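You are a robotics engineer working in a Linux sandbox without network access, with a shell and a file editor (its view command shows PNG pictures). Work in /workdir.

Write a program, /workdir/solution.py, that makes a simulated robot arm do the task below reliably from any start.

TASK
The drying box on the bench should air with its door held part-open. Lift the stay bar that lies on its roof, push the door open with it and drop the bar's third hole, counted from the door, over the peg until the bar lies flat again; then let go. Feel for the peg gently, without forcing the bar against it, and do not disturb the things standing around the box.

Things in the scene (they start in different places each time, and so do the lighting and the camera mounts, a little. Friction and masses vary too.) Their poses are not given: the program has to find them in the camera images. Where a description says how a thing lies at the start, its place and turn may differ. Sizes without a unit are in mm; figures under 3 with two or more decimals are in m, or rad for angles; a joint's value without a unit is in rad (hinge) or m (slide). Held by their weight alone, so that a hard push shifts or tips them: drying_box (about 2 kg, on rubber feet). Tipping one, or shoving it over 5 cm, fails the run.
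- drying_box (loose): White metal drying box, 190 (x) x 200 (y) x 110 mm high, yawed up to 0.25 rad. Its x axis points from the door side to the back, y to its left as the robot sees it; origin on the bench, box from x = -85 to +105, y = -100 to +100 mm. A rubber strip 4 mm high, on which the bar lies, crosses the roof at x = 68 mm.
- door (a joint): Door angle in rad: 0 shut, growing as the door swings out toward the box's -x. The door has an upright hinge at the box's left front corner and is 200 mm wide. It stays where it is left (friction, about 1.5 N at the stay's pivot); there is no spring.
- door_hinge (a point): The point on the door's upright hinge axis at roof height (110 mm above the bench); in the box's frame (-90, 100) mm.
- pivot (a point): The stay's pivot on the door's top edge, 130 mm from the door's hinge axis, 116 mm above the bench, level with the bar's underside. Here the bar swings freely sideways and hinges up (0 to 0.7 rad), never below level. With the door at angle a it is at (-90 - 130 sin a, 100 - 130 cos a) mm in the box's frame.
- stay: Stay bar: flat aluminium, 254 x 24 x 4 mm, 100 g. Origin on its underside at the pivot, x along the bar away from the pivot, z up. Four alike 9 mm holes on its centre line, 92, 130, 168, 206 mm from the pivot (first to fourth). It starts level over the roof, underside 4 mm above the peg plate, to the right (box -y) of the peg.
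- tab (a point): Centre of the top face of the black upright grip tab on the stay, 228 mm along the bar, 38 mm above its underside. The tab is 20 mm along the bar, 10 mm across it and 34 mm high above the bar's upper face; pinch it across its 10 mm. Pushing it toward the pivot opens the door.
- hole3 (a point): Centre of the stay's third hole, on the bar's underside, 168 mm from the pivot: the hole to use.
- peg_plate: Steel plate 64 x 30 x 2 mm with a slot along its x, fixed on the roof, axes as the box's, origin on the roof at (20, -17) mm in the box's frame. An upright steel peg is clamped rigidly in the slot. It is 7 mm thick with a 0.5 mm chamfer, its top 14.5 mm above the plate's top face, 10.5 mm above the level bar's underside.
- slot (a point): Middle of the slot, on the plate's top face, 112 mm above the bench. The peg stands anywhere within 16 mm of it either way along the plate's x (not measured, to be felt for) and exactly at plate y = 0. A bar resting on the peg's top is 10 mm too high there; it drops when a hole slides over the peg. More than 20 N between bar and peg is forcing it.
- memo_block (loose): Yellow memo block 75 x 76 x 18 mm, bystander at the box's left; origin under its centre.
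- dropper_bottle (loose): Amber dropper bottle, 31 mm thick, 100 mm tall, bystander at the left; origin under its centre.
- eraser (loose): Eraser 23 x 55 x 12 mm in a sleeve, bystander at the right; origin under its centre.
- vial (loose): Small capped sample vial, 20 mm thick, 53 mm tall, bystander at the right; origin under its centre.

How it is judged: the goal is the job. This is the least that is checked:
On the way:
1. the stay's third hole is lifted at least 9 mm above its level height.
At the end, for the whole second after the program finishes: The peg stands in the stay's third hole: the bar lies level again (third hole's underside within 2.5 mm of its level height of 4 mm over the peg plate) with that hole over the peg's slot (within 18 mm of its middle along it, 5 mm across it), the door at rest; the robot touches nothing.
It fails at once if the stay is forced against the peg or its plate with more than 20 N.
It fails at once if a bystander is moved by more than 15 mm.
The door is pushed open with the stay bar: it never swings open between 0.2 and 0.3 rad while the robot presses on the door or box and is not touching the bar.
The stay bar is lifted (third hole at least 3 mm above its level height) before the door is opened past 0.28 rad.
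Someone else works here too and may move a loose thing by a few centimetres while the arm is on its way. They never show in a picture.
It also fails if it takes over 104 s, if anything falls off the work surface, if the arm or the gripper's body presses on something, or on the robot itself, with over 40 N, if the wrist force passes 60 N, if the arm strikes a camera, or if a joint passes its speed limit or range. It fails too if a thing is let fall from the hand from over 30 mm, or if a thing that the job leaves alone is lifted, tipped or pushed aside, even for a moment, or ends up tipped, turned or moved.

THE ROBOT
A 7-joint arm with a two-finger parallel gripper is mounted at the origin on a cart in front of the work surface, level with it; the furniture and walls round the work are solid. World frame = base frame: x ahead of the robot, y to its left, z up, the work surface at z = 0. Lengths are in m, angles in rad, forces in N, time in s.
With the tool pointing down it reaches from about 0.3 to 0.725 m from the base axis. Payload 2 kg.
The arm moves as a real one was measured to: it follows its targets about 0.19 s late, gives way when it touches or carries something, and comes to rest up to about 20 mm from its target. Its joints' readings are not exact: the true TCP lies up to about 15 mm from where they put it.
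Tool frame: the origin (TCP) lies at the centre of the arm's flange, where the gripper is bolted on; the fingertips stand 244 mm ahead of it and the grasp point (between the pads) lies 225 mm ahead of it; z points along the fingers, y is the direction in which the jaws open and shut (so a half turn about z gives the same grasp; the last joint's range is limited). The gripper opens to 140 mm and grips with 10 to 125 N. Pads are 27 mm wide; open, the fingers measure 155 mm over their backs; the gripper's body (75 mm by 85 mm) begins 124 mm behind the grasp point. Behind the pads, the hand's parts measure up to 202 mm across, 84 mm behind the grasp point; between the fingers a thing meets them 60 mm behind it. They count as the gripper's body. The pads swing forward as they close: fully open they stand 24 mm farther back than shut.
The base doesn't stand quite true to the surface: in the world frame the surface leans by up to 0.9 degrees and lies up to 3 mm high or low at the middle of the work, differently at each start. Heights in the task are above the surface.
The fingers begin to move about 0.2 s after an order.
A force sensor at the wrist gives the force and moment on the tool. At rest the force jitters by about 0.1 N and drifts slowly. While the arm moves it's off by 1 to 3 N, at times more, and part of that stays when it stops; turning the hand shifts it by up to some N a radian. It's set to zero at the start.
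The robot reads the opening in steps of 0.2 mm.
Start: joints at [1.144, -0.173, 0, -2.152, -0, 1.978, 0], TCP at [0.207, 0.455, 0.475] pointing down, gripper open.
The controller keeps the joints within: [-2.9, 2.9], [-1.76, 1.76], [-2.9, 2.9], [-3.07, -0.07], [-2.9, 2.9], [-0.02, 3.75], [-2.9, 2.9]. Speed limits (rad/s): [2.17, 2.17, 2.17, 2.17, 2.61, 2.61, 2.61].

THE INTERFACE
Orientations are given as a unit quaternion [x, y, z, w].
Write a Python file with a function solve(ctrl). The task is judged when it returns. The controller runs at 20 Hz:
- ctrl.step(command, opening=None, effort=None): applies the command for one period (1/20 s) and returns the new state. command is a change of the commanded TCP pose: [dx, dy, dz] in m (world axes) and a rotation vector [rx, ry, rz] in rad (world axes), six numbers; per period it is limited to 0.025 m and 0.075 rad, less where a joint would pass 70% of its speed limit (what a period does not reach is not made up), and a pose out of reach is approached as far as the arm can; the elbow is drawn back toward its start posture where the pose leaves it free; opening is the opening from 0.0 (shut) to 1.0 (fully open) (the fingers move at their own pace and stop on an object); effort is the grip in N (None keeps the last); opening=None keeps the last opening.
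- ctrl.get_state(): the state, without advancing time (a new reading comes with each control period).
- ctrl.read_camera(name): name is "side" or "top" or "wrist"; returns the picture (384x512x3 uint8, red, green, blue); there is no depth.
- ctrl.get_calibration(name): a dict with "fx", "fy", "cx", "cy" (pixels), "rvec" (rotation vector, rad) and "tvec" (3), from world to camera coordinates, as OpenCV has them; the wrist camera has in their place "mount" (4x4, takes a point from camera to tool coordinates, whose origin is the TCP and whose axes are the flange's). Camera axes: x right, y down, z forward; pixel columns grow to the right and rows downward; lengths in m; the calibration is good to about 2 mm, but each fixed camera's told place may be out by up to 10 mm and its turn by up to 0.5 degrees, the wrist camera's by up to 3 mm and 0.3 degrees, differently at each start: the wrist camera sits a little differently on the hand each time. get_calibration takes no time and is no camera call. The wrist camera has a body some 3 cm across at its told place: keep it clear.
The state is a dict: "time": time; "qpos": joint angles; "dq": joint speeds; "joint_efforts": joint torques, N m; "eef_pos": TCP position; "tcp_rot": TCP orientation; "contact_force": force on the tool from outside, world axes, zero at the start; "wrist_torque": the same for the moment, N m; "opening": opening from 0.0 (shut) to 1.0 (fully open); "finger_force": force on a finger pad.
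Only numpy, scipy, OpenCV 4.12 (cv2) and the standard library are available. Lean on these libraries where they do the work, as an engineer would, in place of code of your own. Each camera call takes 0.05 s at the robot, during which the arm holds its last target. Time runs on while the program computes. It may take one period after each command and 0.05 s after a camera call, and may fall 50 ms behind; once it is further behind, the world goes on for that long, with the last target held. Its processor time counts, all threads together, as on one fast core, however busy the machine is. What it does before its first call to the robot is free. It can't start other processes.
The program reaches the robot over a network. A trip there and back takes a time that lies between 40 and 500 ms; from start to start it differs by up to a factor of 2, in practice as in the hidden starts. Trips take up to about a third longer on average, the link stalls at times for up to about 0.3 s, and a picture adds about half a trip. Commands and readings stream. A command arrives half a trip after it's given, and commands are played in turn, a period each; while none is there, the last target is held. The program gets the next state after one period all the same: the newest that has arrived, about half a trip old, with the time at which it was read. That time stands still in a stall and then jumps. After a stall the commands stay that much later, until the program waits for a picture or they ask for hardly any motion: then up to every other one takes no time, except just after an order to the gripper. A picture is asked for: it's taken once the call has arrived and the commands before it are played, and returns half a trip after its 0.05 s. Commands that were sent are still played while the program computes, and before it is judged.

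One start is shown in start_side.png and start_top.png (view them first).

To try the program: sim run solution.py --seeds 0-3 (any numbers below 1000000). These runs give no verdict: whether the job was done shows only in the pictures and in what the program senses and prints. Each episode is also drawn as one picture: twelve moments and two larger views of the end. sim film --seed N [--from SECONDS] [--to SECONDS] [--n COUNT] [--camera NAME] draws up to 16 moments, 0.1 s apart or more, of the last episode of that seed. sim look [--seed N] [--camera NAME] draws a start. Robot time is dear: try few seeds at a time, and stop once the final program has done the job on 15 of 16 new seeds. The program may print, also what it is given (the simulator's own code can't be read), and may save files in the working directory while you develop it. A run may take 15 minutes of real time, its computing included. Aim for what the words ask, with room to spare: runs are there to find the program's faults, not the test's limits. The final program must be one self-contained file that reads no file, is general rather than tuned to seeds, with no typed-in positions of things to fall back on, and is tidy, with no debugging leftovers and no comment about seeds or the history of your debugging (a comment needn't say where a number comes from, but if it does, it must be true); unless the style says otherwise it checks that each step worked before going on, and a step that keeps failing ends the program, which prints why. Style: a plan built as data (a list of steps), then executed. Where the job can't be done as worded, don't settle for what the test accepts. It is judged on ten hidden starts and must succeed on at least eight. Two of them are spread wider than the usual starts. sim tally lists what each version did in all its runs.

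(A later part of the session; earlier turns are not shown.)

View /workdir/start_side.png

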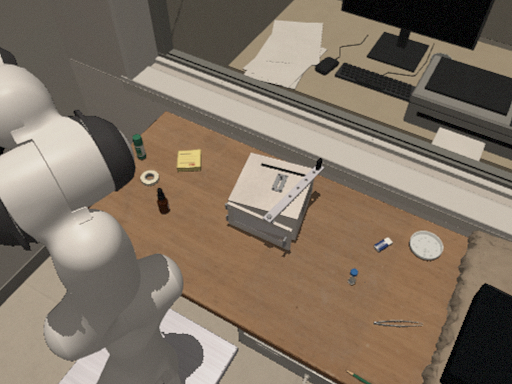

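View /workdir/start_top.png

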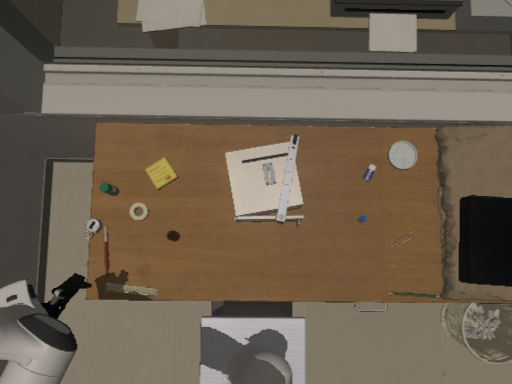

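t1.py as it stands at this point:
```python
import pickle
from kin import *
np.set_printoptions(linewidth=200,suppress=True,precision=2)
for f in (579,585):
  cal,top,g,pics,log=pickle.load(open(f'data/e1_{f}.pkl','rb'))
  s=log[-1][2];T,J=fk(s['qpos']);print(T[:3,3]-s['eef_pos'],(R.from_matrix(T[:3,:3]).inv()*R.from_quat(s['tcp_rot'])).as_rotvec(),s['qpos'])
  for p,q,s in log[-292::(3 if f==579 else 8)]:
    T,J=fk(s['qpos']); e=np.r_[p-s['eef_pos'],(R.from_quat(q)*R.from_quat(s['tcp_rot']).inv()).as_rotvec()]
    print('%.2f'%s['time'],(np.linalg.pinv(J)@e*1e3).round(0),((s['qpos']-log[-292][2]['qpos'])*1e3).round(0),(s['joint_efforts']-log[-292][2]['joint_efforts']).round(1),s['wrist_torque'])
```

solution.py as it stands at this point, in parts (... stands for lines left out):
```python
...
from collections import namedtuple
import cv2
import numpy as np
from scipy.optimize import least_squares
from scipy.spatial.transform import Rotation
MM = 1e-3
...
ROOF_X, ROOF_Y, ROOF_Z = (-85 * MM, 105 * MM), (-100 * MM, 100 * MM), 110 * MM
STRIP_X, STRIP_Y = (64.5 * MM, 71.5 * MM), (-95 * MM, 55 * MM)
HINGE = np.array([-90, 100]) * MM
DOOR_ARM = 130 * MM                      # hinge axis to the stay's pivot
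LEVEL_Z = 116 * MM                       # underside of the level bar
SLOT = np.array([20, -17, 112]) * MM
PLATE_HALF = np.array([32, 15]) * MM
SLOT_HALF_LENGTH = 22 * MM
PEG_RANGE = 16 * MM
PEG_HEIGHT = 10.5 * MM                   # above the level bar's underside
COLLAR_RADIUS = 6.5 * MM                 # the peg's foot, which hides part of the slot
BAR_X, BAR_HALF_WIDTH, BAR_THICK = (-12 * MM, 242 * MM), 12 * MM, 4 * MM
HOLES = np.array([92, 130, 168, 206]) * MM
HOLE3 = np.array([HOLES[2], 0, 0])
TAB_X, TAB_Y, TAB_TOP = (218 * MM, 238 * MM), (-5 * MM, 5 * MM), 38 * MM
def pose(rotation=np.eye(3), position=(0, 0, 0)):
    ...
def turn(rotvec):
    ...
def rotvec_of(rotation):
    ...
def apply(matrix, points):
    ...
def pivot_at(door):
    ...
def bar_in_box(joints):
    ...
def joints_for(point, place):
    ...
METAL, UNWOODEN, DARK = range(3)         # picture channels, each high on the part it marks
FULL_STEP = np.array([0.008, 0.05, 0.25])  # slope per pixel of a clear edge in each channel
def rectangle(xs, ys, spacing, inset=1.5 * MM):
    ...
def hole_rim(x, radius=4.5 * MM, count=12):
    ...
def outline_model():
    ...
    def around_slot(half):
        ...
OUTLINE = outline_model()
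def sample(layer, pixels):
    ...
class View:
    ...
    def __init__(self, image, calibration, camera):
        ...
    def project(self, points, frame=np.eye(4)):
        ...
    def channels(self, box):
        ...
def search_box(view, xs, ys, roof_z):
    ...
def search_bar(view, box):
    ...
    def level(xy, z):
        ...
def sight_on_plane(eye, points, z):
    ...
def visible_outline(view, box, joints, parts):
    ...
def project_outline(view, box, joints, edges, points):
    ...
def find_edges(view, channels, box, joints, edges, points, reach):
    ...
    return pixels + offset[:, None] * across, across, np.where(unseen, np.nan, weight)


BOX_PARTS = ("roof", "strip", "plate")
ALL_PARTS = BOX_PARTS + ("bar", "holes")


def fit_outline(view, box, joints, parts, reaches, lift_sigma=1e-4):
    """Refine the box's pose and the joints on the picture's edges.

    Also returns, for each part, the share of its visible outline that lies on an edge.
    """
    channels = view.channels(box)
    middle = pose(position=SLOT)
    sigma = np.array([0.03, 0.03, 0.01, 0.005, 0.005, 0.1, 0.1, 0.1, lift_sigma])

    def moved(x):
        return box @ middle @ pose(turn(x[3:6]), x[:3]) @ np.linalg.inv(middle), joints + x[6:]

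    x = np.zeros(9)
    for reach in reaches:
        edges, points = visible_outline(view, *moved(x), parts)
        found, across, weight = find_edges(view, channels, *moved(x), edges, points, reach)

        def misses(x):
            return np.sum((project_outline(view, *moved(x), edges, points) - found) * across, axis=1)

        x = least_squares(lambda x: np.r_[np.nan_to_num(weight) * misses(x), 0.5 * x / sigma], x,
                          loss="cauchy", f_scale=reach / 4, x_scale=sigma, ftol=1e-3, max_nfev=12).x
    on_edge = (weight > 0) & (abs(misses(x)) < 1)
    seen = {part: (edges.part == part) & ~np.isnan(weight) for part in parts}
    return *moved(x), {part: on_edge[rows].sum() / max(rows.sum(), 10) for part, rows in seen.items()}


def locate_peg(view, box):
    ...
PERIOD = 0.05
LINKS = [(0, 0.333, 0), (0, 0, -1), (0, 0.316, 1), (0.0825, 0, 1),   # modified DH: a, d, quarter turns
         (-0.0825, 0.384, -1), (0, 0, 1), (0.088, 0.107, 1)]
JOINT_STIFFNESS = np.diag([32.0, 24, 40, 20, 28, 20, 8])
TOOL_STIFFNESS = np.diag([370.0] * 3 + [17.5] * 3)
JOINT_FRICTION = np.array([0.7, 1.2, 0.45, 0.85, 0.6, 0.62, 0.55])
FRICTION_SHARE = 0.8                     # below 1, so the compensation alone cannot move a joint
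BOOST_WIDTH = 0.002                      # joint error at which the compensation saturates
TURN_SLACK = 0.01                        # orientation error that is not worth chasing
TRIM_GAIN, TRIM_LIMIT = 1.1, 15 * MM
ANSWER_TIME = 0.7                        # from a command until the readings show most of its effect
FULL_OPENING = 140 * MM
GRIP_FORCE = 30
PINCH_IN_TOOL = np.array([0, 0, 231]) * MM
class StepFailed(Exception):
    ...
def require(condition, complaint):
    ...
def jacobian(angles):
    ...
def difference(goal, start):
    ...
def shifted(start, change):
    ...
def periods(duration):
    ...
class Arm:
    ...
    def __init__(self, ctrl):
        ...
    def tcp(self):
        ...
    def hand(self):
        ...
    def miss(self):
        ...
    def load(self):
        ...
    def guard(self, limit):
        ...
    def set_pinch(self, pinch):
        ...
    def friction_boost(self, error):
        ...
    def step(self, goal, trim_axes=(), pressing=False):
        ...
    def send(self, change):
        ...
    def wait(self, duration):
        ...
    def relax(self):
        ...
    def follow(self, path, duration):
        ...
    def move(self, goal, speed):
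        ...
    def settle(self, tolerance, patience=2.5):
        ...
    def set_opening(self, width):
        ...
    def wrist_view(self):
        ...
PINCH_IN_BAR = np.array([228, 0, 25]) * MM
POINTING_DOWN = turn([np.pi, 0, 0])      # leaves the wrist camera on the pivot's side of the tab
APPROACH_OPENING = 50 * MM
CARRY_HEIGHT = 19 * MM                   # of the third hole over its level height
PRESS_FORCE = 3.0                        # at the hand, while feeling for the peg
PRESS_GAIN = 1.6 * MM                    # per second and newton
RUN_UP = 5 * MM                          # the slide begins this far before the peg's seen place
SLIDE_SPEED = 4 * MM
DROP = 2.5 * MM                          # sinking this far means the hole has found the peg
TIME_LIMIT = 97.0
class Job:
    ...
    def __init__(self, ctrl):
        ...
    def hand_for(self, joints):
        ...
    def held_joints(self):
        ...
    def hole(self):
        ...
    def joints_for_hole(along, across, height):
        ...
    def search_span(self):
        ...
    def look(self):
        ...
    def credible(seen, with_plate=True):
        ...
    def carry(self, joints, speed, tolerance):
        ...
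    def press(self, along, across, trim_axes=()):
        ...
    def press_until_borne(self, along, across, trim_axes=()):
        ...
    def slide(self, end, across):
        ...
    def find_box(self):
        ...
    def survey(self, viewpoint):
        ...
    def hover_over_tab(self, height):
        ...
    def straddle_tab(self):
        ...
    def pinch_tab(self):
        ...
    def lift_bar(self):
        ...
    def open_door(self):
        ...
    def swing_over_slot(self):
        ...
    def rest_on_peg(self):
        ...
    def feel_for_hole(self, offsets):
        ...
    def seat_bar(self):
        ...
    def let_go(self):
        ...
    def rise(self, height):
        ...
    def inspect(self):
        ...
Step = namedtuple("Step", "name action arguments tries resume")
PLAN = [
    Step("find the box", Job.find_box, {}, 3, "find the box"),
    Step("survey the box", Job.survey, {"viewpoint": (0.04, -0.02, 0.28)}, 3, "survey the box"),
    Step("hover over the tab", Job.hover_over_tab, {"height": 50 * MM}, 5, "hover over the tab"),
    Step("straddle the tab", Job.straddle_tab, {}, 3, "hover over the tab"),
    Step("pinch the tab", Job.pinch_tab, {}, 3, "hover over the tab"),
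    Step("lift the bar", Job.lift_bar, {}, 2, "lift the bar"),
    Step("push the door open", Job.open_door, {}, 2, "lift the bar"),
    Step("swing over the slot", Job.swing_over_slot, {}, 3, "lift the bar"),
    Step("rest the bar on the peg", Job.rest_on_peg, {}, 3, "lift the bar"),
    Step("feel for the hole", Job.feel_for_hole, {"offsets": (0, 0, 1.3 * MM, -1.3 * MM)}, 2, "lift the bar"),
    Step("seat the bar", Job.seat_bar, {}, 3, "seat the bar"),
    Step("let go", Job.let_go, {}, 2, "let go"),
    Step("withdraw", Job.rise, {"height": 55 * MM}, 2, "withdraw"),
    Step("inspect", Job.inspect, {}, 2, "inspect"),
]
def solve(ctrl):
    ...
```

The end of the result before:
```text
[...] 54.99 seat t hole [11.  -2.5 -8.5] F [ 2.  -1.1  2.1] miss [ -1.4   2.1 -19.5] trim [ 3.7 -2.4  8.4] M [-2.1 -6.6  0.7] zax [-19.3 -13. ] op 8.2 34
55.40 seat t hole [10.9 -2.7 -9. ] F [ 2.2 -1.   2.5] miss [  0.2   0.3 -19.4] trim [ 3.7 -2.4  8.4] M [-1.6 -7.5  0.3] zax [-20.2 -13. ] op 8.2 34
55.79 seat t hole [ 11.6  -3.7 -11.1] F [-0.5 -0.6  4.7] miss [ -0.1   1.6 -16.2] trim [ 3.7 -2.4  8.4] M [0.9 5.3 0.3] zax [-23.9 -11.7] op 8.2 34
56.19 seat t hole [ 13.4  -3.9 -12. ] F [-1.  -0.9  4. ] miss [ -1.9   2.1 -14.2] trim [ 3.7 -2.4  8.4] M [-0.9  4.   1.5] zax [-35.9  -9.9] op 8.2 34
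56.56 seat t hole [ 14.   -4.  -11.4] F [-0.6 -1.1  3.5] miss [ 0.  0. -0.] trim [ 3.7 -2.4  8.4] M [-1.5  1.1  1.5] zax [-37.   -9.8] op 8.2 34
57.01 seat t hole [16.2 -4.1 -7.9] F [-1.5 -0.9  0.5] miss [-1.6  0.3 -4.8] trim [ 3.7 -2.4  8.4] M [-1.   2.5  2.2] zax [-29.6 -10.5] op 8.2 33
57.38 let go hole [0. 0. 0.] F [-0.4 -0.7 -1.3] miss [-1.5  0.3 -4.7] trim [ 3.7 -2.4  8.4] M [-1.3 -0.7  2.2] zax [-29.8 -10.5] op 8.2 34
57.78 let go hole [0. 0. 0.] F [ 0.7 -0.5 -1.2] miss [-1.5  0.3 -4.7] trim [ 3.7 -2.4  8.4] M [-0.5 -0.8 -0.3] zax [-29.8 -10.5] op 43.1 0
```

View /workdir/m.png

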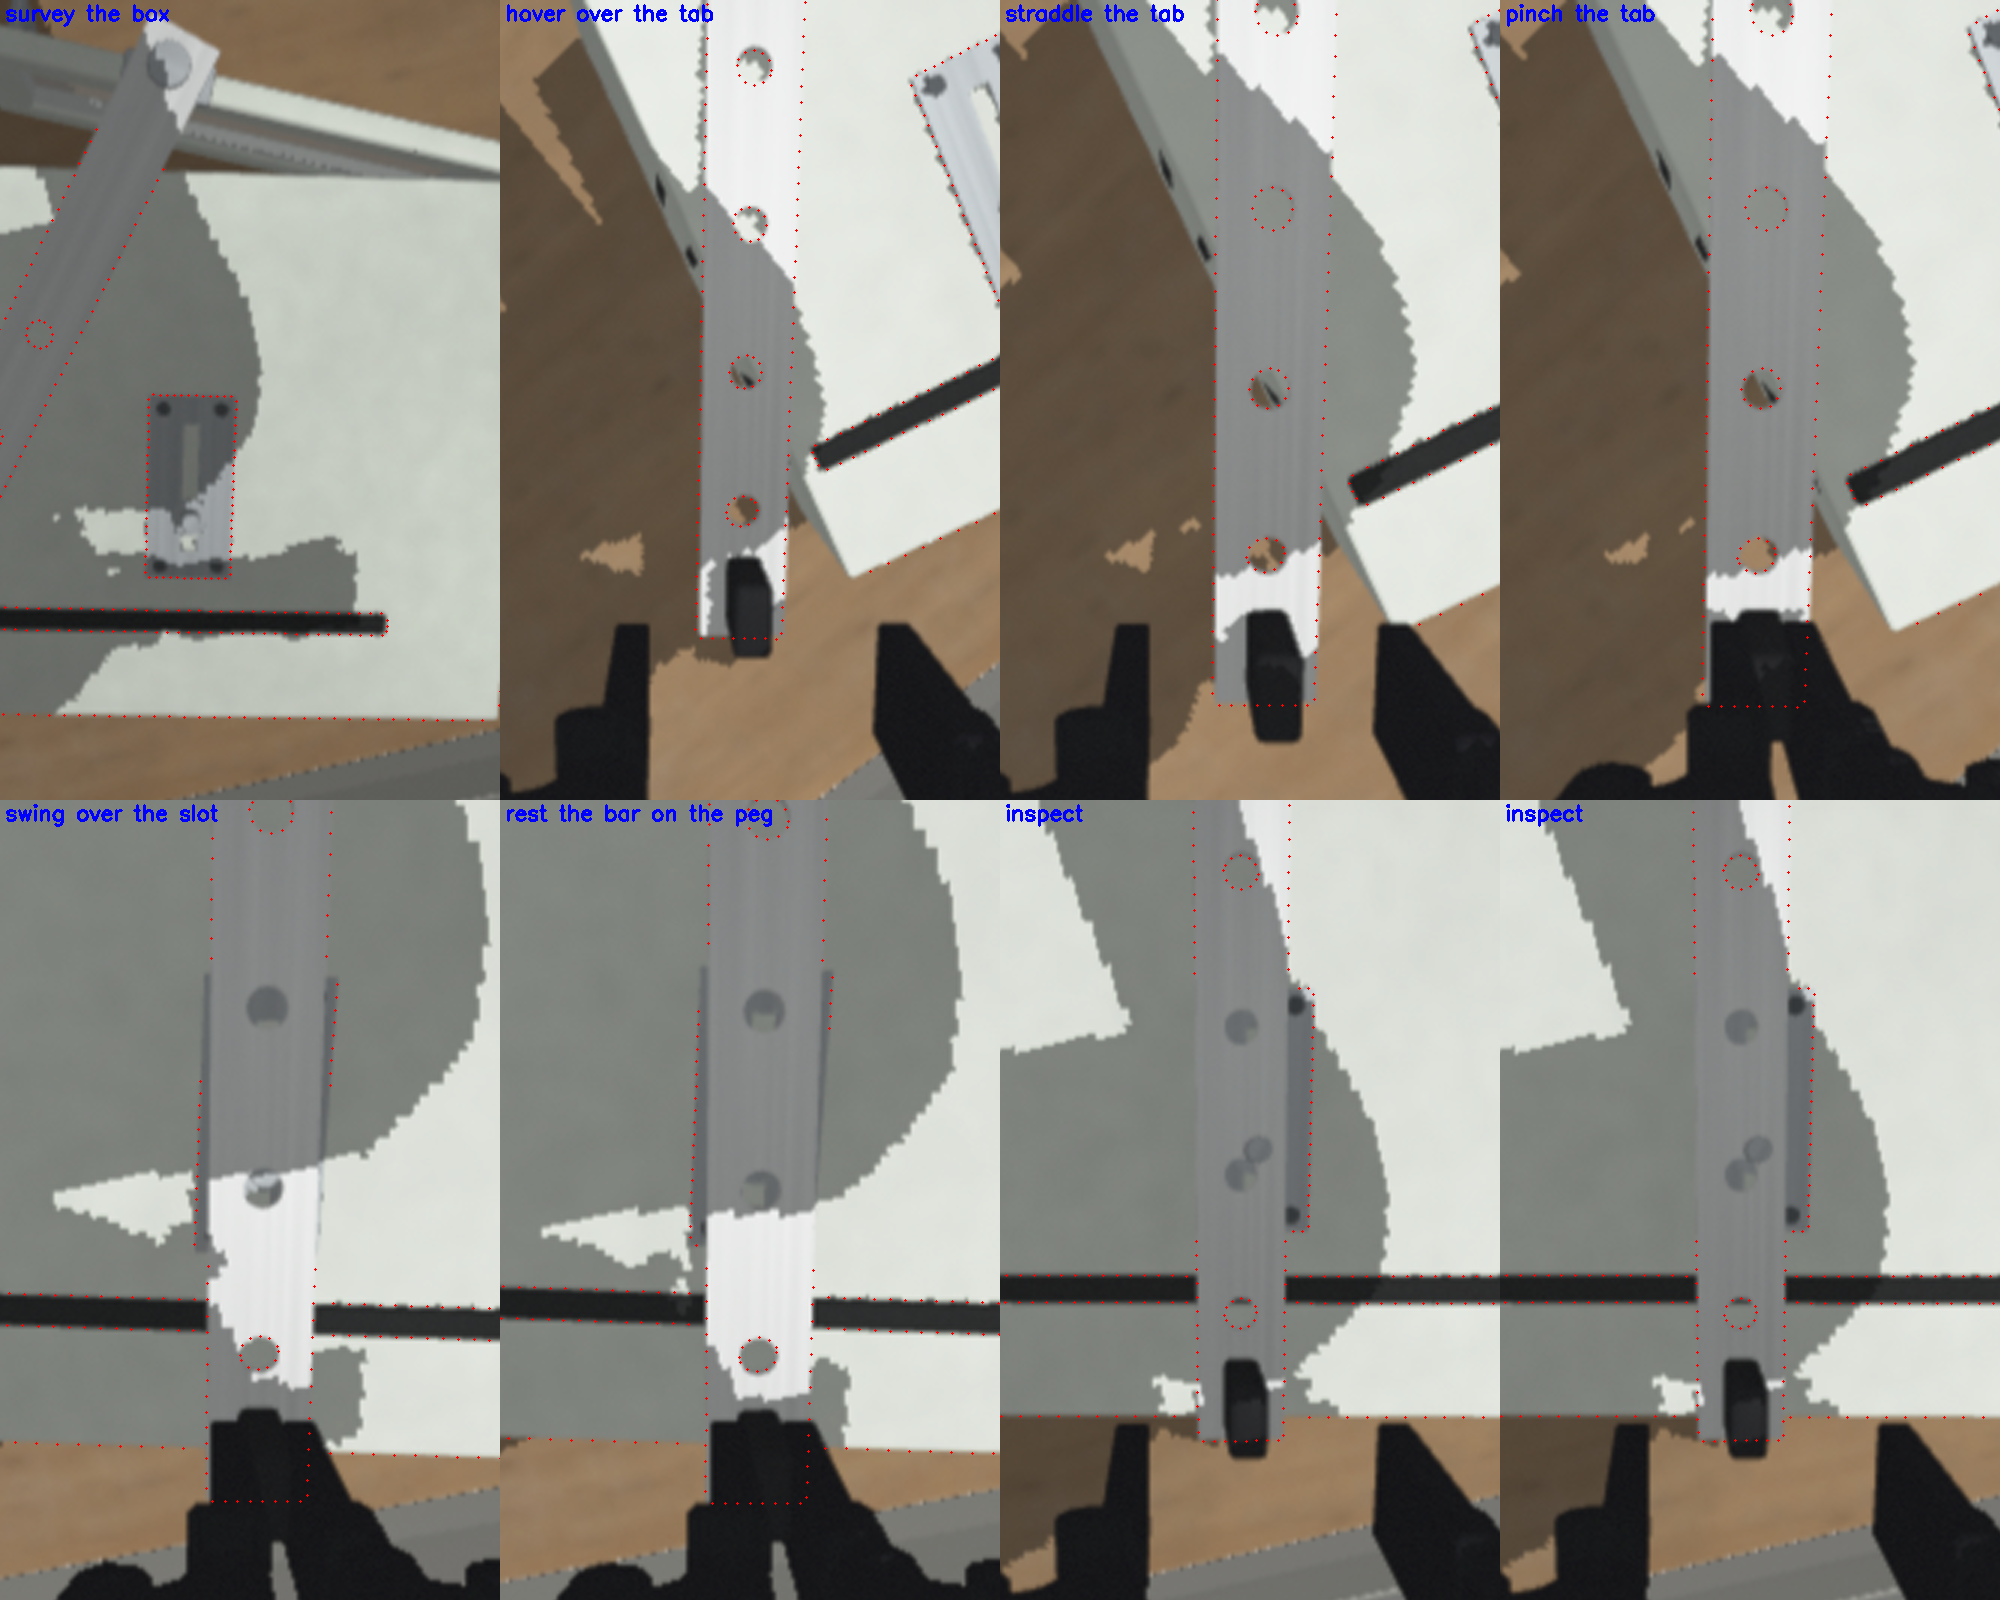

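```bash
cd /workdir; sim film --seed 0 --from 44 --to 59 --n 16 --camera wrist; sim film --seed 0 --from 44 --to 59 --n 6 --camera side; python3 -c "
import pickle,numpy as np
from scipy.spatial.transform import Rotation as R
np.set_printoptions(linewidth=220,suppress=True,precision=2)
cal,log,pics=pickle.load(open('data/r_583_-23.pkl','rb'))
for n,s,*_ in log[330::14]: print('%.1f'%s['time'],n[:6],s['contact_force'],s['wrist_torque'],_[-1]*1e3)
"
```

```text
picture: /workdir/pics/part_0_0.png
picture: /workdir/pics/part_1_0.png
18.2 pinch  [ 1.72 -3.18  0.06] [ 0.14  0.03 -0.06] [0. 0. 0.]
19.3 lift t [ 0.63 -2.61 -0.33] [ 0.41  0.33 -0.09] [ 16.22 -87.34   0.97]
20.0 lift t [ 0.88 -2.47 -0.48] [ 0.63  0.39 -0.05] [ 15.81 -88.07  11.6 ]
20.7 lift t [ 2.16 -3.74  0.13] [ 0.39  0.23 -0.05] [ 15.36 -87.8   17.97]
21.4 lift t [ 2.02 -3.56 -0.03] [ 0.39  0.22 -0.06] [ 15.35 -87.81  17.96]
22.1 push t [ 2.34 -4.07  0.2 ] [ 0.23  0.14 -0.03] [ 15.39 -87.59  18.11]
22.8 push t [ 3.19 -4.61 -0.58] [-0.13 -0.25 -0.  ] [ 15.33 -87.14  19.43]
23.5 push t [ 2.77 -4.51  0.26] [-0.08 -0.18 -0.03] [  3.09 -85.4   20.74]
24.1 push t [ 2.85 -5.07  0.19] [-0.06 -0.16 -0.04] [  2.18 -85.26  20.51]
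24.9 swing  [ 2.57 -4.83  0.76] [-0.06 -0.06 -0.01] [ -1.21 -84.09  19.9 ]
25.6 swing  [ 2.54 -6.04  0.85] [-0.35  0.13  0.15] [ -3.4  -80.84  19.72]
26.3 swing  [ 1.91 -3.93  0.89] [0.32 0.48 0.02] [  2.64 -63.45  19.07]
26.9 swing  [ 2.29 -3.55  0.84] [0.21 0.29 0.01] [  9.37 -39.64  18.61]
27.7 swing  [ 2.16 -2.99  1.41] [0.25 0.35 0.01] [ 12.93 -10.53  17.58]
28.4 swing  [ 2.53 -2.68  1.7 ] [0.33 0.54 0.01] [13.02  0.9  17.06]
29.1 swing  [ 2.28 -2.48  1.55] [ 0.4   0.54 -0.03] [13.03  1.08 17.09]
29.8 swing  [ 1.79 -2.01  1.29] [ 0.49  0.69 -0.07] [13.12  0.32 16.44]
30.5 swing  [ 1.6  -2.06  1.06] [ 0.51  0.69 -0.06] [13.18  0.23 16.1 ]
31.2 swing  [ 1.15 -2.05  1.14] [ 0.53  0.81 -0.03] [13.22  0.22 16.06]
32.5 rest t [-0.55 -2.18  0.87] [ 0.12  0.74 -0.02] [13.1  -0.13 11.29]
33.2 rest t [ 0.1  -2.54 -0.18] [ 0.03  0.52 -0.05] [13.78  0.17 11.54]
33.9 rest t [-0.19 -2.46 -0.7 ] [ 0.07  0.57 -0.01] [13.85  0.18 11.59]
34.5 rest t [ 0.13 -2.16 -1.31] [0.07 0.5  0.  ] [14.19  0.16 11.71]
35.3 rest t [ 0.53 -2.34 -2.38] [ 0.06  0.39 -0.01] [14.7  -0.06 11.88]
36.0 rest t [ 0.25 -2.69 -2.35] [0.03 0.43 0.02] [15.   -0.23 12.49]
36.7 rest t [ 0.49 -2.35  0.29] [0.04 0.44 0.03] [15.38 -0.27 11.62]
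37.4 rest t [ 1.05 -2.46  2.23] [0.   0.32 0.02] [15.3  -0.25 11.48]
38.1 rest t [ 0.87 -2.52  3.57] [-0.02  0.26  0.01] [15.26 -0.25 11.38]
39.1 feel f [ 1.03 -2.52  3.82] [-0.04  0.22  0.01] [15.63  0.08 11.34]
39.9 feel f [ 0.32 -2.25  4.83] [0.06 0.48 0.02] [15.7   0.04 11.29]
40.5 feel f [ 0.37 -2.12  5.47] [0.13 0.47 0.02] [15.68  0.04 11.26]
41.2 feel f [ 1.72 -1.83  4.49] [0.15 0.18 0.08] [15.61  0.02 11.36]
41.9 feel f [ 3.17 -2.68  3.86] [ 0.01 -0.11  0.13] [15.56 -0.81 11.44]
42.6 feel f [ 3.95 -3.6   3.84] [-0.22 -0.27  0.13] [14.9  -1.88 11.42]
43.4 feel f [ 4.03 -3.44  3.93] [-0.37 -0.26  0.13] [12.57 -2.42 11.24]
44.0 feel f [ 5.05 -3.06  1.7 ] [ 0.08 -0.52  0.22] [ 8.93 -1.83 10.3 ]
44.7 feel f [ 5.01 -3.5   1.91] [-0.19 -0.55  0.33] [ 8.46 -0.91  9.4 ]
45.4 feel f [ 6.74 -3.41  2.54] [-0.12 -1.1   0.42] [ 8.24 -1.09  9.22]
46.1 seat t [ 2.46 -1.61  2.2 ] [0.53 0.46 0.  ] [ 9.27 -1.03  3.16]
46.9 seat t [ 1.13 -2.06  0.17] [0.16 0.31 0.03] [ 9.27 -1.12 -1.74]
47.5 seat t [ 0.3  -2.11  0.74] [0.12 0.29 0.05] [ 9.73 -1.42 -3.88]
48.2 seat t [ 0.62 -2.36  1.18] [0.09 0.1  0.04] [ 9.64 -1.43 -5.03]
48.9 seat t [ 2.04 -2.13  2.09] [ 0.09 -0.2   0.09] [ 9.51 -1.51 -5.47]
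49.6 seat t [ 0.21 -2.1   2.9 ] [0.06 0.34 0.07] [ 9.71 -1.67 -7.54]
50.3 seat t [ 0.57 -2.5   3.17] [-0.06  0.15  0.08] [11.29 -2.48 -8.37]
51.0 seat t [ 0.54 -2.51  3.25] [-0.05  0.16  0.08] [11.28 -2.5  -8.38]
51.8 seat t [ 0.98 -2.72  3.01] [-0.08  0.04  0.08] [11.25 -2.49 -8.4 ]
52.4 seat t [ 1.39 -2.65  3.05] [-0.11 -0.14  0.07] [11.19 -2.49 -8.44]
53.1 seat t [ 1.81 -2.79  3.18] [-0.13 -0.3   0.07] [11.14 -2.49 -8.48]
53.9 seat t [ 2.56 -2.94  3.24] [-0.16 -0.44  0.06] [11.08 -2.49 -8.5 ]
54.5 seat t [ 2.76 -2.89  3.28] [-0.19 -0.57  0.06] [11.04 -2.5  -8.54]
55.2 seat t [ 3.13 -3.02  3.48] [-0.22 -0.68  0.06] [11.   -2.49 -8.61]
55.9 seat t [-0.03 -2.59  5.29] [0.03 0.41 0.07] [ 11.89  -3.65 -11.05]
56.6 seat t [ 0.44 -3.02  4.68] [-0.14  0.15  0.16] [ 14.02  -3.97 -11.38]
57.3 let go [ 0.69 -2.68 -0.15] [-0.13 -0.08  0.22] [0. 0. 0.]
58.0 let go [ 2.1  -2.09 -0.36] [-0.06 -0.04 -0.02] [0. 0. 0.]
58.8 withdr [ 1.98 -2.42 -0.58] [-0.05 -0.04 -0.02] [0. 0. 0.]
59.5 withdr [ 2.21 -2.36 -0.13] [-0.06 -0.06 -0.03] [0. 0. 0.]
60.1 withdr [ 2.15 -2.6  -0.6 ] [-0.07 -0.06 -0.03] [0. 0. 0.]
```

View /workdir/pics/part_0_0.png

View /workdir/pics/part_1_0.png

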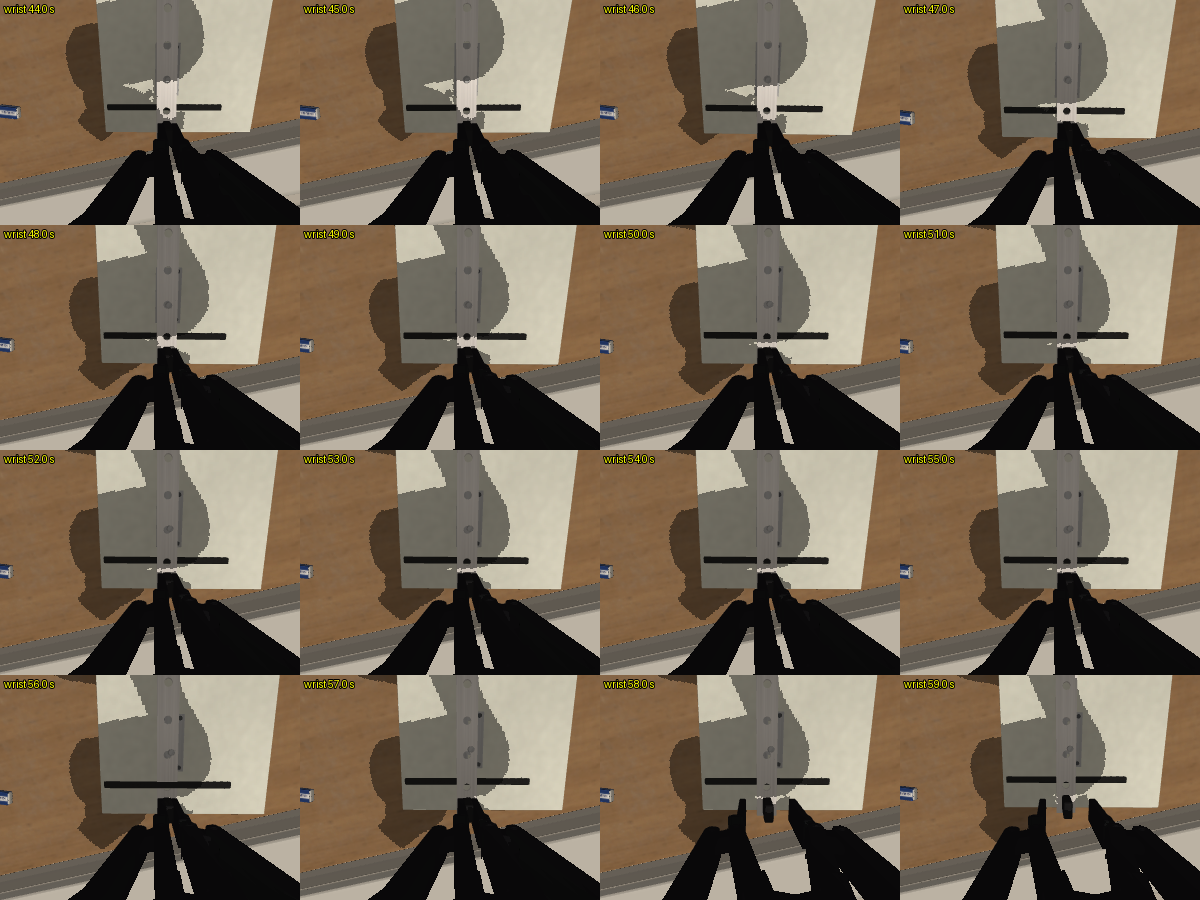

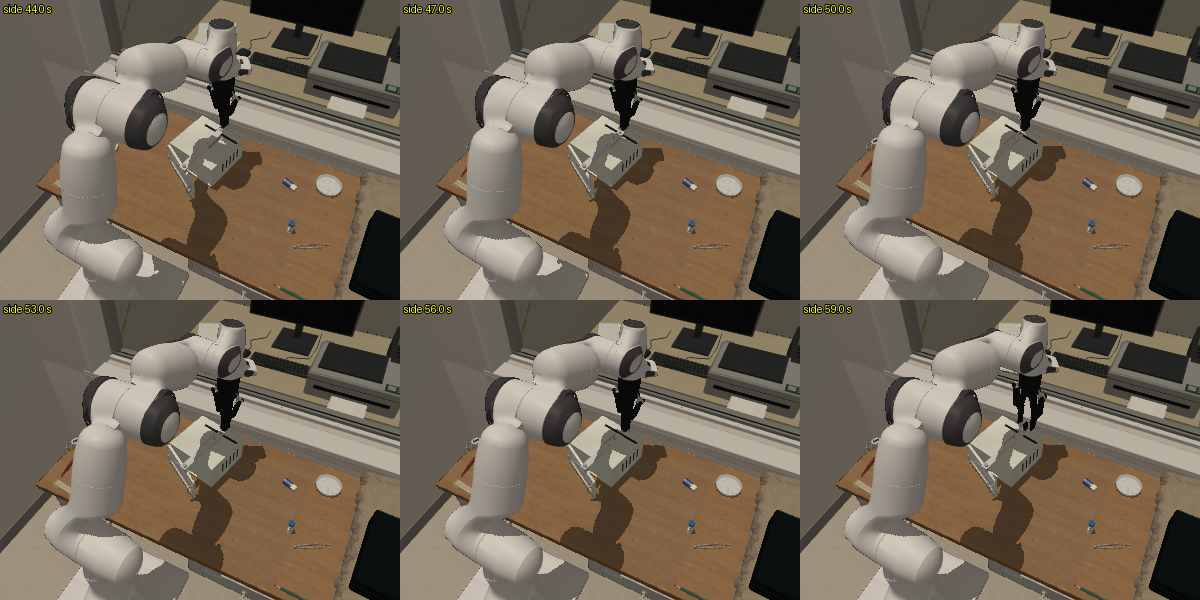

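```bash
cd /workdir; python3 - <<'E'
s=open('solution.py').read()
old=s[s.index("def fit_outline"):s.index("    on_edge = ")]
new='''def fit_outline(view, box, joints, parts, reaches, tilt_play, lift_play):
    """Refine the box's pose and the joints on the picture's edges.

    A change of tilt_play in the box's tilt, or lift_play in the bar's lift, costs as much as
    one pixel at one point. Also returns, for each part, the share of its outline that was found.
    """
    channels = view.channels(box)
    middle = pose(position=SLOT)
    play = np.array([0.05, 0.05, 0.02, tilt_play, tilt_play, 0.2, 0.2, 0.2, lift_play])

    def moved(x):
        return box @ middle @ pose(turn(x[3:6]), x[:3]) @ np.linalg.inv(middle), joints + x[6:]

    x = np.zeros(9)
    for reach in reaches:
        edges, points = visible_outline(view, *moved(x), parts)
        found, across, weight = find_edges(view, channels, *moved(x), edges, points, reach)

        def misses(x):
            return np.sum((project_outline(view, *moved(x), edges, points) - found) * across, axis=1)

        def residuals(x):
            scaled = misses(x) * 4 / reach
            robust = np.sign(scaled) * np.sqrt(np.log1p(scaled ** 2)) * reach / 4    # Cauchy, on the edges only
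            return np.r_[np.nan_to_num(weight) * robust, x / play]

        x = least_squares(residuals, x, x_scale=play, ftol=1e-3, max_nfev=15).x
'''
open('solution.py','w').write(s.replace(old,new))
E
cat > t4.py <<'E'
import pickle
from solution import *
np.set_printoptions(linewidth=220,suppress=True,precision=1)
seqs=[]
cal,log,pics=pickle.load(open('data/r_583_-23.pkl','rb'))
seqs.append([(n,View(im,cal,cam),r[0],r[1]) for n,im,cam,b0,j0,r in pics])
for f in (579,573,585):
    c,top,g,ps,log=pickle.load(open(f'data/e1_{f}.pkl','rb')); q=[]
    for i,(n,im,s) in enumerate(ps):
        v=View(im,c['wrist'],pose(Rotation.from_quat(s['tcp_rot']).as_matrix(),s['eef_pos'])@c['wrist']['mount'])
        if i==0:
            _,box=search_box(v,g[0]+np.array([-.08,.08]),g[1]+np.array([-.08,.08]),ROOF_Z); box,_,_=fit_outline(v,box,np.zeros(3),BOX_PARTS,(10,6,3),.01,.01); j=search_bar(v,box)
        q.append((n,v,box,j))
    seqs.append(q)
for q in seqs:
  for tp,lp in ((.02,.03),(.0005,.03),(.0005,.0002)):
    print('tilt play',tp,lp)
    for i,(n,v,b,j) in enumerate(q):
        if i: b=pose(box[:3,:3],b[:3,3]+ (b[:3,:3]-box[:3,:3])@SLOT)
        if n[:4] not in('swin','rest'): j=np.r_[j[:2],0]
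        box,j,seen=fit_outline(v,b,j,ALL_PARTS,(8,4,2,2),tp if i else .02,lp)
        print('  %-8s'%n[:8],apply(box,SLOT)*1e3,rotvec_of(box[:3,:3])*1e3,j*1e3,(apply(bar_in_box(j),HOLE3)-[*SLOT[:2],LEVEL_Z])*1e3,apply(box@bar_in_box(j),PINCH_IN_BAR)*1e3)
E
python3 t4.py
```

```text
tilt play 0.02 0.03
  survey t [596.7 -45.3 124.4] [ -11.2  -20.  -263. ] [ 184.5 -459.3   18.5] [ 16.7 -85.3   3.1] [ 634.7 -170.9  160. ]
  hover ov [596.3 -44.8 120.6] [ -27.   -23.4 -261.5] [ 180.4 -465.    10.1] [ 16.8 -86.2   1.7] [ 634.3 -171.2  156.4]
  straddle [596.5 -43.5 121.1] [ -21.8  -17.5 -259.3] [ 182.9 -463.     5.8] [ 16.7 -85.9   1. ] [ 635.  -169.5  155. ]
  pinch th [596.6 -43.4 120.8] [ -22.3  -19.5 -259.5] [ 182.4 -471.8   13.3] [ 16.1 -87.2   2.2] [ 633.6 -170.8  156.6]
  swing ov [597.  -41.4 124.1] [ -11.2  -20.4 -258.9] [349.3  27.7  69.4] [13.  -0.5 11.7] [665.2 -57.9 170.4]
  rest the [596.7 -41.5 123.8] [ -11.8  -20.3 -259.4] [327.7  36.6  67.9] [15.7  0.  11.4] [667.8 -57.7 169.8]
  inspect  [596.7 -43.4 123.3] [ -14.9  -21.4 -260.8] [324.8  13.7 -15.7] [16.5 -3.9 -2.6] [669.6 -65.7 150.5]
  inspect  [596.7 -43.4 123.3] [ -15.   -21.2 -260.9] [324.8  13.7 -16.5] [16.5 -3.9 -2.8] [669.7 -65.7 150.4]
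tilt play 0.0005 0.03
  survey t [596.7 -45.3 124.4] [ -11.2  -20.  -263. ] [ 184.5 -459.3   18.5] [ 16.7 -85.3   3.1] [ 634.7 -170.9  160. ]
  hover ov [596.4 -44.8 120.7] [ -11.3  -20.  -258.8] [ 181.7 -465.2   20.9] [ 16.6 -86.2   3.5] [ 634.3 -171.3  156.9]
  straddle [596.6 -43.4 121. ] [ -11.3  -20.  -257.6] [ 183.5 -463.6   14.1] [ 16.5 -85.9   2.4] [ 634.8 -169.6  155.6]
  pinch th [596.6 -43.4 120.8] [ -11.3  -20.  -257.6] [ 183.6 -471.9   20.6] [ 15.9 -87.2   3.5] [ 633.5 -170.9  156.9]
  swing ov [597.  -41.4 124.1] [ -11.3  -20.  -258.9] [349.4  27.7  69.4] [13.  -0.5 11.7] [665.2 -58.  170.3]
  rest the [596.7 -41.5 123.8] [ -11.3  -20.  -259.4] [327.8  36.7  67.7] [15.6  0.1 11.4] [667.8 -57.7 169.7]
  inspect  [596.7 -43.5 123.1] [ -11.3  -20.  -260.6] [325.2  14.1 -14.6] [16.4 -3.8 -2.5] [669.6 -65.8 150.5]
  inspect  [596.7 -43.5 123.1] [ -11.4  -20.  -260.8] [325.3  14.  -15.2] [16.4 -3.8 -2.5] [669.7 -65.8 150.3]
tilt play 0.0005 0.0002
  survey t [596.7 -45.3 124.4] [ -11.4  -19.8 -263. ] [ 183.8 -460.9    0. ] [ 16.7 -85.5   0. ] [ 635.  -171.5  155.9]
  hover ov [596.3 -44.9 121.1] [ -11.5  -19.8 -259.3] [ 181.6 -463.5    0. ] [ 16.8 -86.    0. ] [ 634.9 -171.5  152.6]
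  straddle [596.4 -43.5 121.6] [ -11.5  -19.8 -258.1] [ 182.8 -461.5    0. ] [ 16.8 -85.6   0. ] [ 635.3 -169.7  153. ]
  pinch th [596.4 -43.5 121.3] [ -11.6  -19.7 -257.8] [ 184.2 -468.8    0. ] [ 16.1 -86.7   0. ] [ 634.2 -170.8  152.7]
  swing ov [597.  -41.4 124.1] [ -11.6  -19.8 -258.9] [349.4  27.6  69.7] [13.  -0.5 11.7] [665.2 -58.  170.4]
  rest the [596.7 -41.5 123.8] [ -11.6  -19.8 -259.3] [327.9  36.6  67.6] [15.6  0.1 11.3] [667.8 -57.7 169.7]
  inspect  [596.7 -43.5 123.1] [ -11.6  -19.8 -260.6] [325.   13.3  -0. ] [16.5 -4.  -0. ] [669.3 -65.8 153.7]
  inspect  [596.7 -43.5 123.1] [ -11.6  -19.8 -260.7] [324.6  13.3  -0. ] [16.5 -4.  -0. ] [669.3 -65.8 153.7]
tilt play 0.02 0.03
  view     [597.  -44.  124.2] [  -5.5  -17.2 -262.9] [ 185.2 -459.1    3.5] [ 16.7 -85.2   0.6] [ 635.4 -170.   155.6]
  high     [596.7 -44.5 121.5] [ -14.1  -20.2 -261.8] [ 183.7 -462.9    7.4] [ 16.6 -85.8   1.3] [ 634.7 -170.8  155. ]
  pre      [596.3 -44.4 120.8] [ -24.1  -20.8 -260.9] [ 183.2 -462.6    3.5] [ 16.7 -85.8   0.6] [ 634.6 -170.5  154.6]
  fin      [596.7 -43.1 123.6] [ -12.7  -18.6 -259. ] [ 184.3 -458.6    7. ] [ 16.8 -85.2   1.2] [ 635.6 -168.6  156.7]
tilt play 0.0005 0.03
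  view     [597.  -44.  124.2] [  -5.5  -17.2 -262.9] [ 185.2 -459.1    3.5] [ 16.7 -85.2   0.6] [ 635.4 -170.   155.6]
  high     [596.9 -44.5 120.6] [  -5.6  -17.2 -260.7] [ 185.6 -463.6   15.9] [ 16.3 -85.9   2.7] [ 634.6 -170.9  154.8]
  pre      [596.3 -44.4 120.9] [  -5.7  -17.2 -258. ] [ 185.  -462.7   13.6] [ 16.4 -85.8   2.3] [ 634.6 -170.6  154.6]
  fin      [596.8 -43.2 123. ] [  -5.7  -17.2 -257.9] [ 185.8 -457.6   16.6] [ 16.7 -85.    2.8] [ 635.7 -168.5  157.4]
tilt play 0.0005 0.0002
  view     [596.9 -44.  124.3] [  -6.7  -17.7 -262.8] [ 184.3 -459.4    0. ] [ 16.8 -85.3   0. ] [ 635.5 -170.1  155.1]
  high     [596.8 -44.6 120.9] [  -6.8  -17.7 -260.9] [ 184.9 -462.2    0. ] [ 16.5 -85.7   0. ] [ 635.1 -171.1  151.7]
  pre      [596.2 -44.5 121.4] [  -6.9  -17.7 -258. ] [ 184.2 -461.     0. ] [ 16.7 -85.5   0. ] [ 635.1 -170.7  152.2]
  fin      [596.8 -43.2 123.2] [  -7.   -17.7 -258.3] [ 184.6 -460.5    0. ] [ 16.6 -85.5   0. ] [ 635.7 -169.3  154. ]
tilt play 0.02 0.03
  view     [606.1  66.9 121.1] [ -16.   -10.6 -228.3] [  87.2 -316.6   -2. ] [ 38.3 -64.8  -0.3] [679.9 -35.5 152. ]
  high     [605.5  67.1 119.6] [ -20.8  -10.8 -228.9] [  87.2 -314.6    1.8] [ 38.4 -64.5   0.3] [679.3 -34.8 151.9]
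  pre      [605.1  67.1 119.2] [ -24.3   -8.8 -227.1] [  87.1 -314.9   -0.1] [ 38.4 -64.5  -0. ] [679.2 -34.6 151.2]
  fin      [605.4  67.7 120.1] [ -18.5  -13.4 -226.1] [  88.9 -315.6    7.1] [ 38.1 -64.6   1.2] [679.  -34.  153.6]
tilt play 0.0005 0.03
  view     [606.1  66.9 121.1] [ -16.   -10.6 -228.3] [  87.2 -316.6   -2. ] [ 38.3 -64.8  -0.3] [679.9 -35.5 152. ]
  high     [605.5  67.1 119.1] [ -16.1  -10.6 -228.7] [  87.7 -314.6    5.8] [ 38.4 -64.5   1. ] [679.2 -34.8 151.9]
  pre      [605.2  67.2 118.4] [ -16.2  -10.6 -226.9] [  88. -315.    7.] [ 38.3 -64.5   1.2] [679.  -34.7 151.4]
  fin      [605.5  67.7 119.9] [ -16.2  -10.6 -225.8] [  89.4 -315.6    9.4] [ 38.1 -64.6   1.6] [679.  -34.1 153.5]
tilt play 0.0005 0.0002
  view     [606.1  66.9 121. ] [ -15.9  -10.8 -228.3] [  87.8 -316.5   -0. ] [ 38.3 -64.8  -0. ] [679.8 -35.4 152.4]
  high     [605.5  67.1 119.2] [ -16.   -10.8 -228.8] [  86.8 -314.1    0. ] [ 38.5 -64.4   0. ] [679.5 -34.9 150.6]
  pre      [605.1  67.1 118.6] [ -16.1  -10.7 -227. ] [  86.4 -314.4    0. ] [ 38.5 -64.5   0. ] [679.3 -34.8 150. ]
  fin      [605.4  67.7 120. ] [ -16.2  -10.7 -225.7] [  86.9 -316.8    0. ] [ 38.4 -64.8   0. ] [679.4 -34.6 151.5]
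tilt play 0.02 0.03
  view     [ 610.3 -110.9  117.8] [   0.2  -13.4 -130.2] [  88.7 -411.7    3.4] [ 32.4 -79.7   0.6] [ 683.  -225.1  148.7]
  high     [ 611.3 -108.9  115.8] [  -8.9  -15.8 -131.5] [  91.7 -413.2    9.6] [ 32.  -79.9   1.6] [ 683.1 -222.9  149.3]
  pre      [ 610.6 -110.   115.6] [ -15.   -12.8 -129.8] [  91.3 -413.     8.7] [ 32.  -79.9   1.5] [ 682.8 -223.7  149.2]
  fin      [ 609.9 -110.4  117.7] [  -9.5  -15.2 -129.9] [  89.8 -410.2    4.5] [ 32.4 -79.5   0.8] [ 682.6 -223.9  149.9]
tilt play 0.0005 0.03
  view     [ 610.3 -110.9  117.8] [   0.2  -13.4 -130.2] [  88.7 -411.7    3.4] [ 32.4 -79.7   0.6] [ 683.  -225.1  148.7]
  high     [ 611.4 -109.   115.4] [   0.1  -13.4 -129.8] [  91.7 -412.9   13.4] [ 32.  -79.9   2.2] [ 683.4 -223.1  148.5]
  pre      [ 610.5 -110.2  115.9] [   0.1  -13.3 -126.2] [  92.1 -412.7   13.2] [ 31.9 -79.8   2.2] [ 682.9 -224.   149. ]
  fin      [ 610.  -110.5  117. ] [  -0.   -13.4 -128.6] [  90.1 -410.6    9.8] [ 32.3 -79.5   1.7] [ 682.7 -224.2  149.3]
tilt play 0.0005 0.0002
  view     [ 610.3 -110.9  117.9] [  -0.   -13.8 -130.2] [  86.9 -412.3    0. ] [ 32.6 -79.8   0. ] [ 683.2 -225.2  148. ]
  high     [ 611.4 -109.1  115.5] [  -0.1  -13.8 -129.6] [  86.7 -413.3    0. ] [ 32.6 -80.    0. ] [ 684.3 -223.6  145.6]
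  pre      [ 610.4 -110.3  116.1] [  -0.2  -13.8 -126.1] [  87.2 -413.     0. ] [ 32.5 -79.9   0. ] [ 683.8 -224.4  146.2]
  fin      [ 610.  -110.6  117.2] [  -0.3  -13.8 -128.5] [  85.8 -412.7    0. ] [ 32.8 -79.9   0. ] [ 683.2 -224.9  147.3]
```

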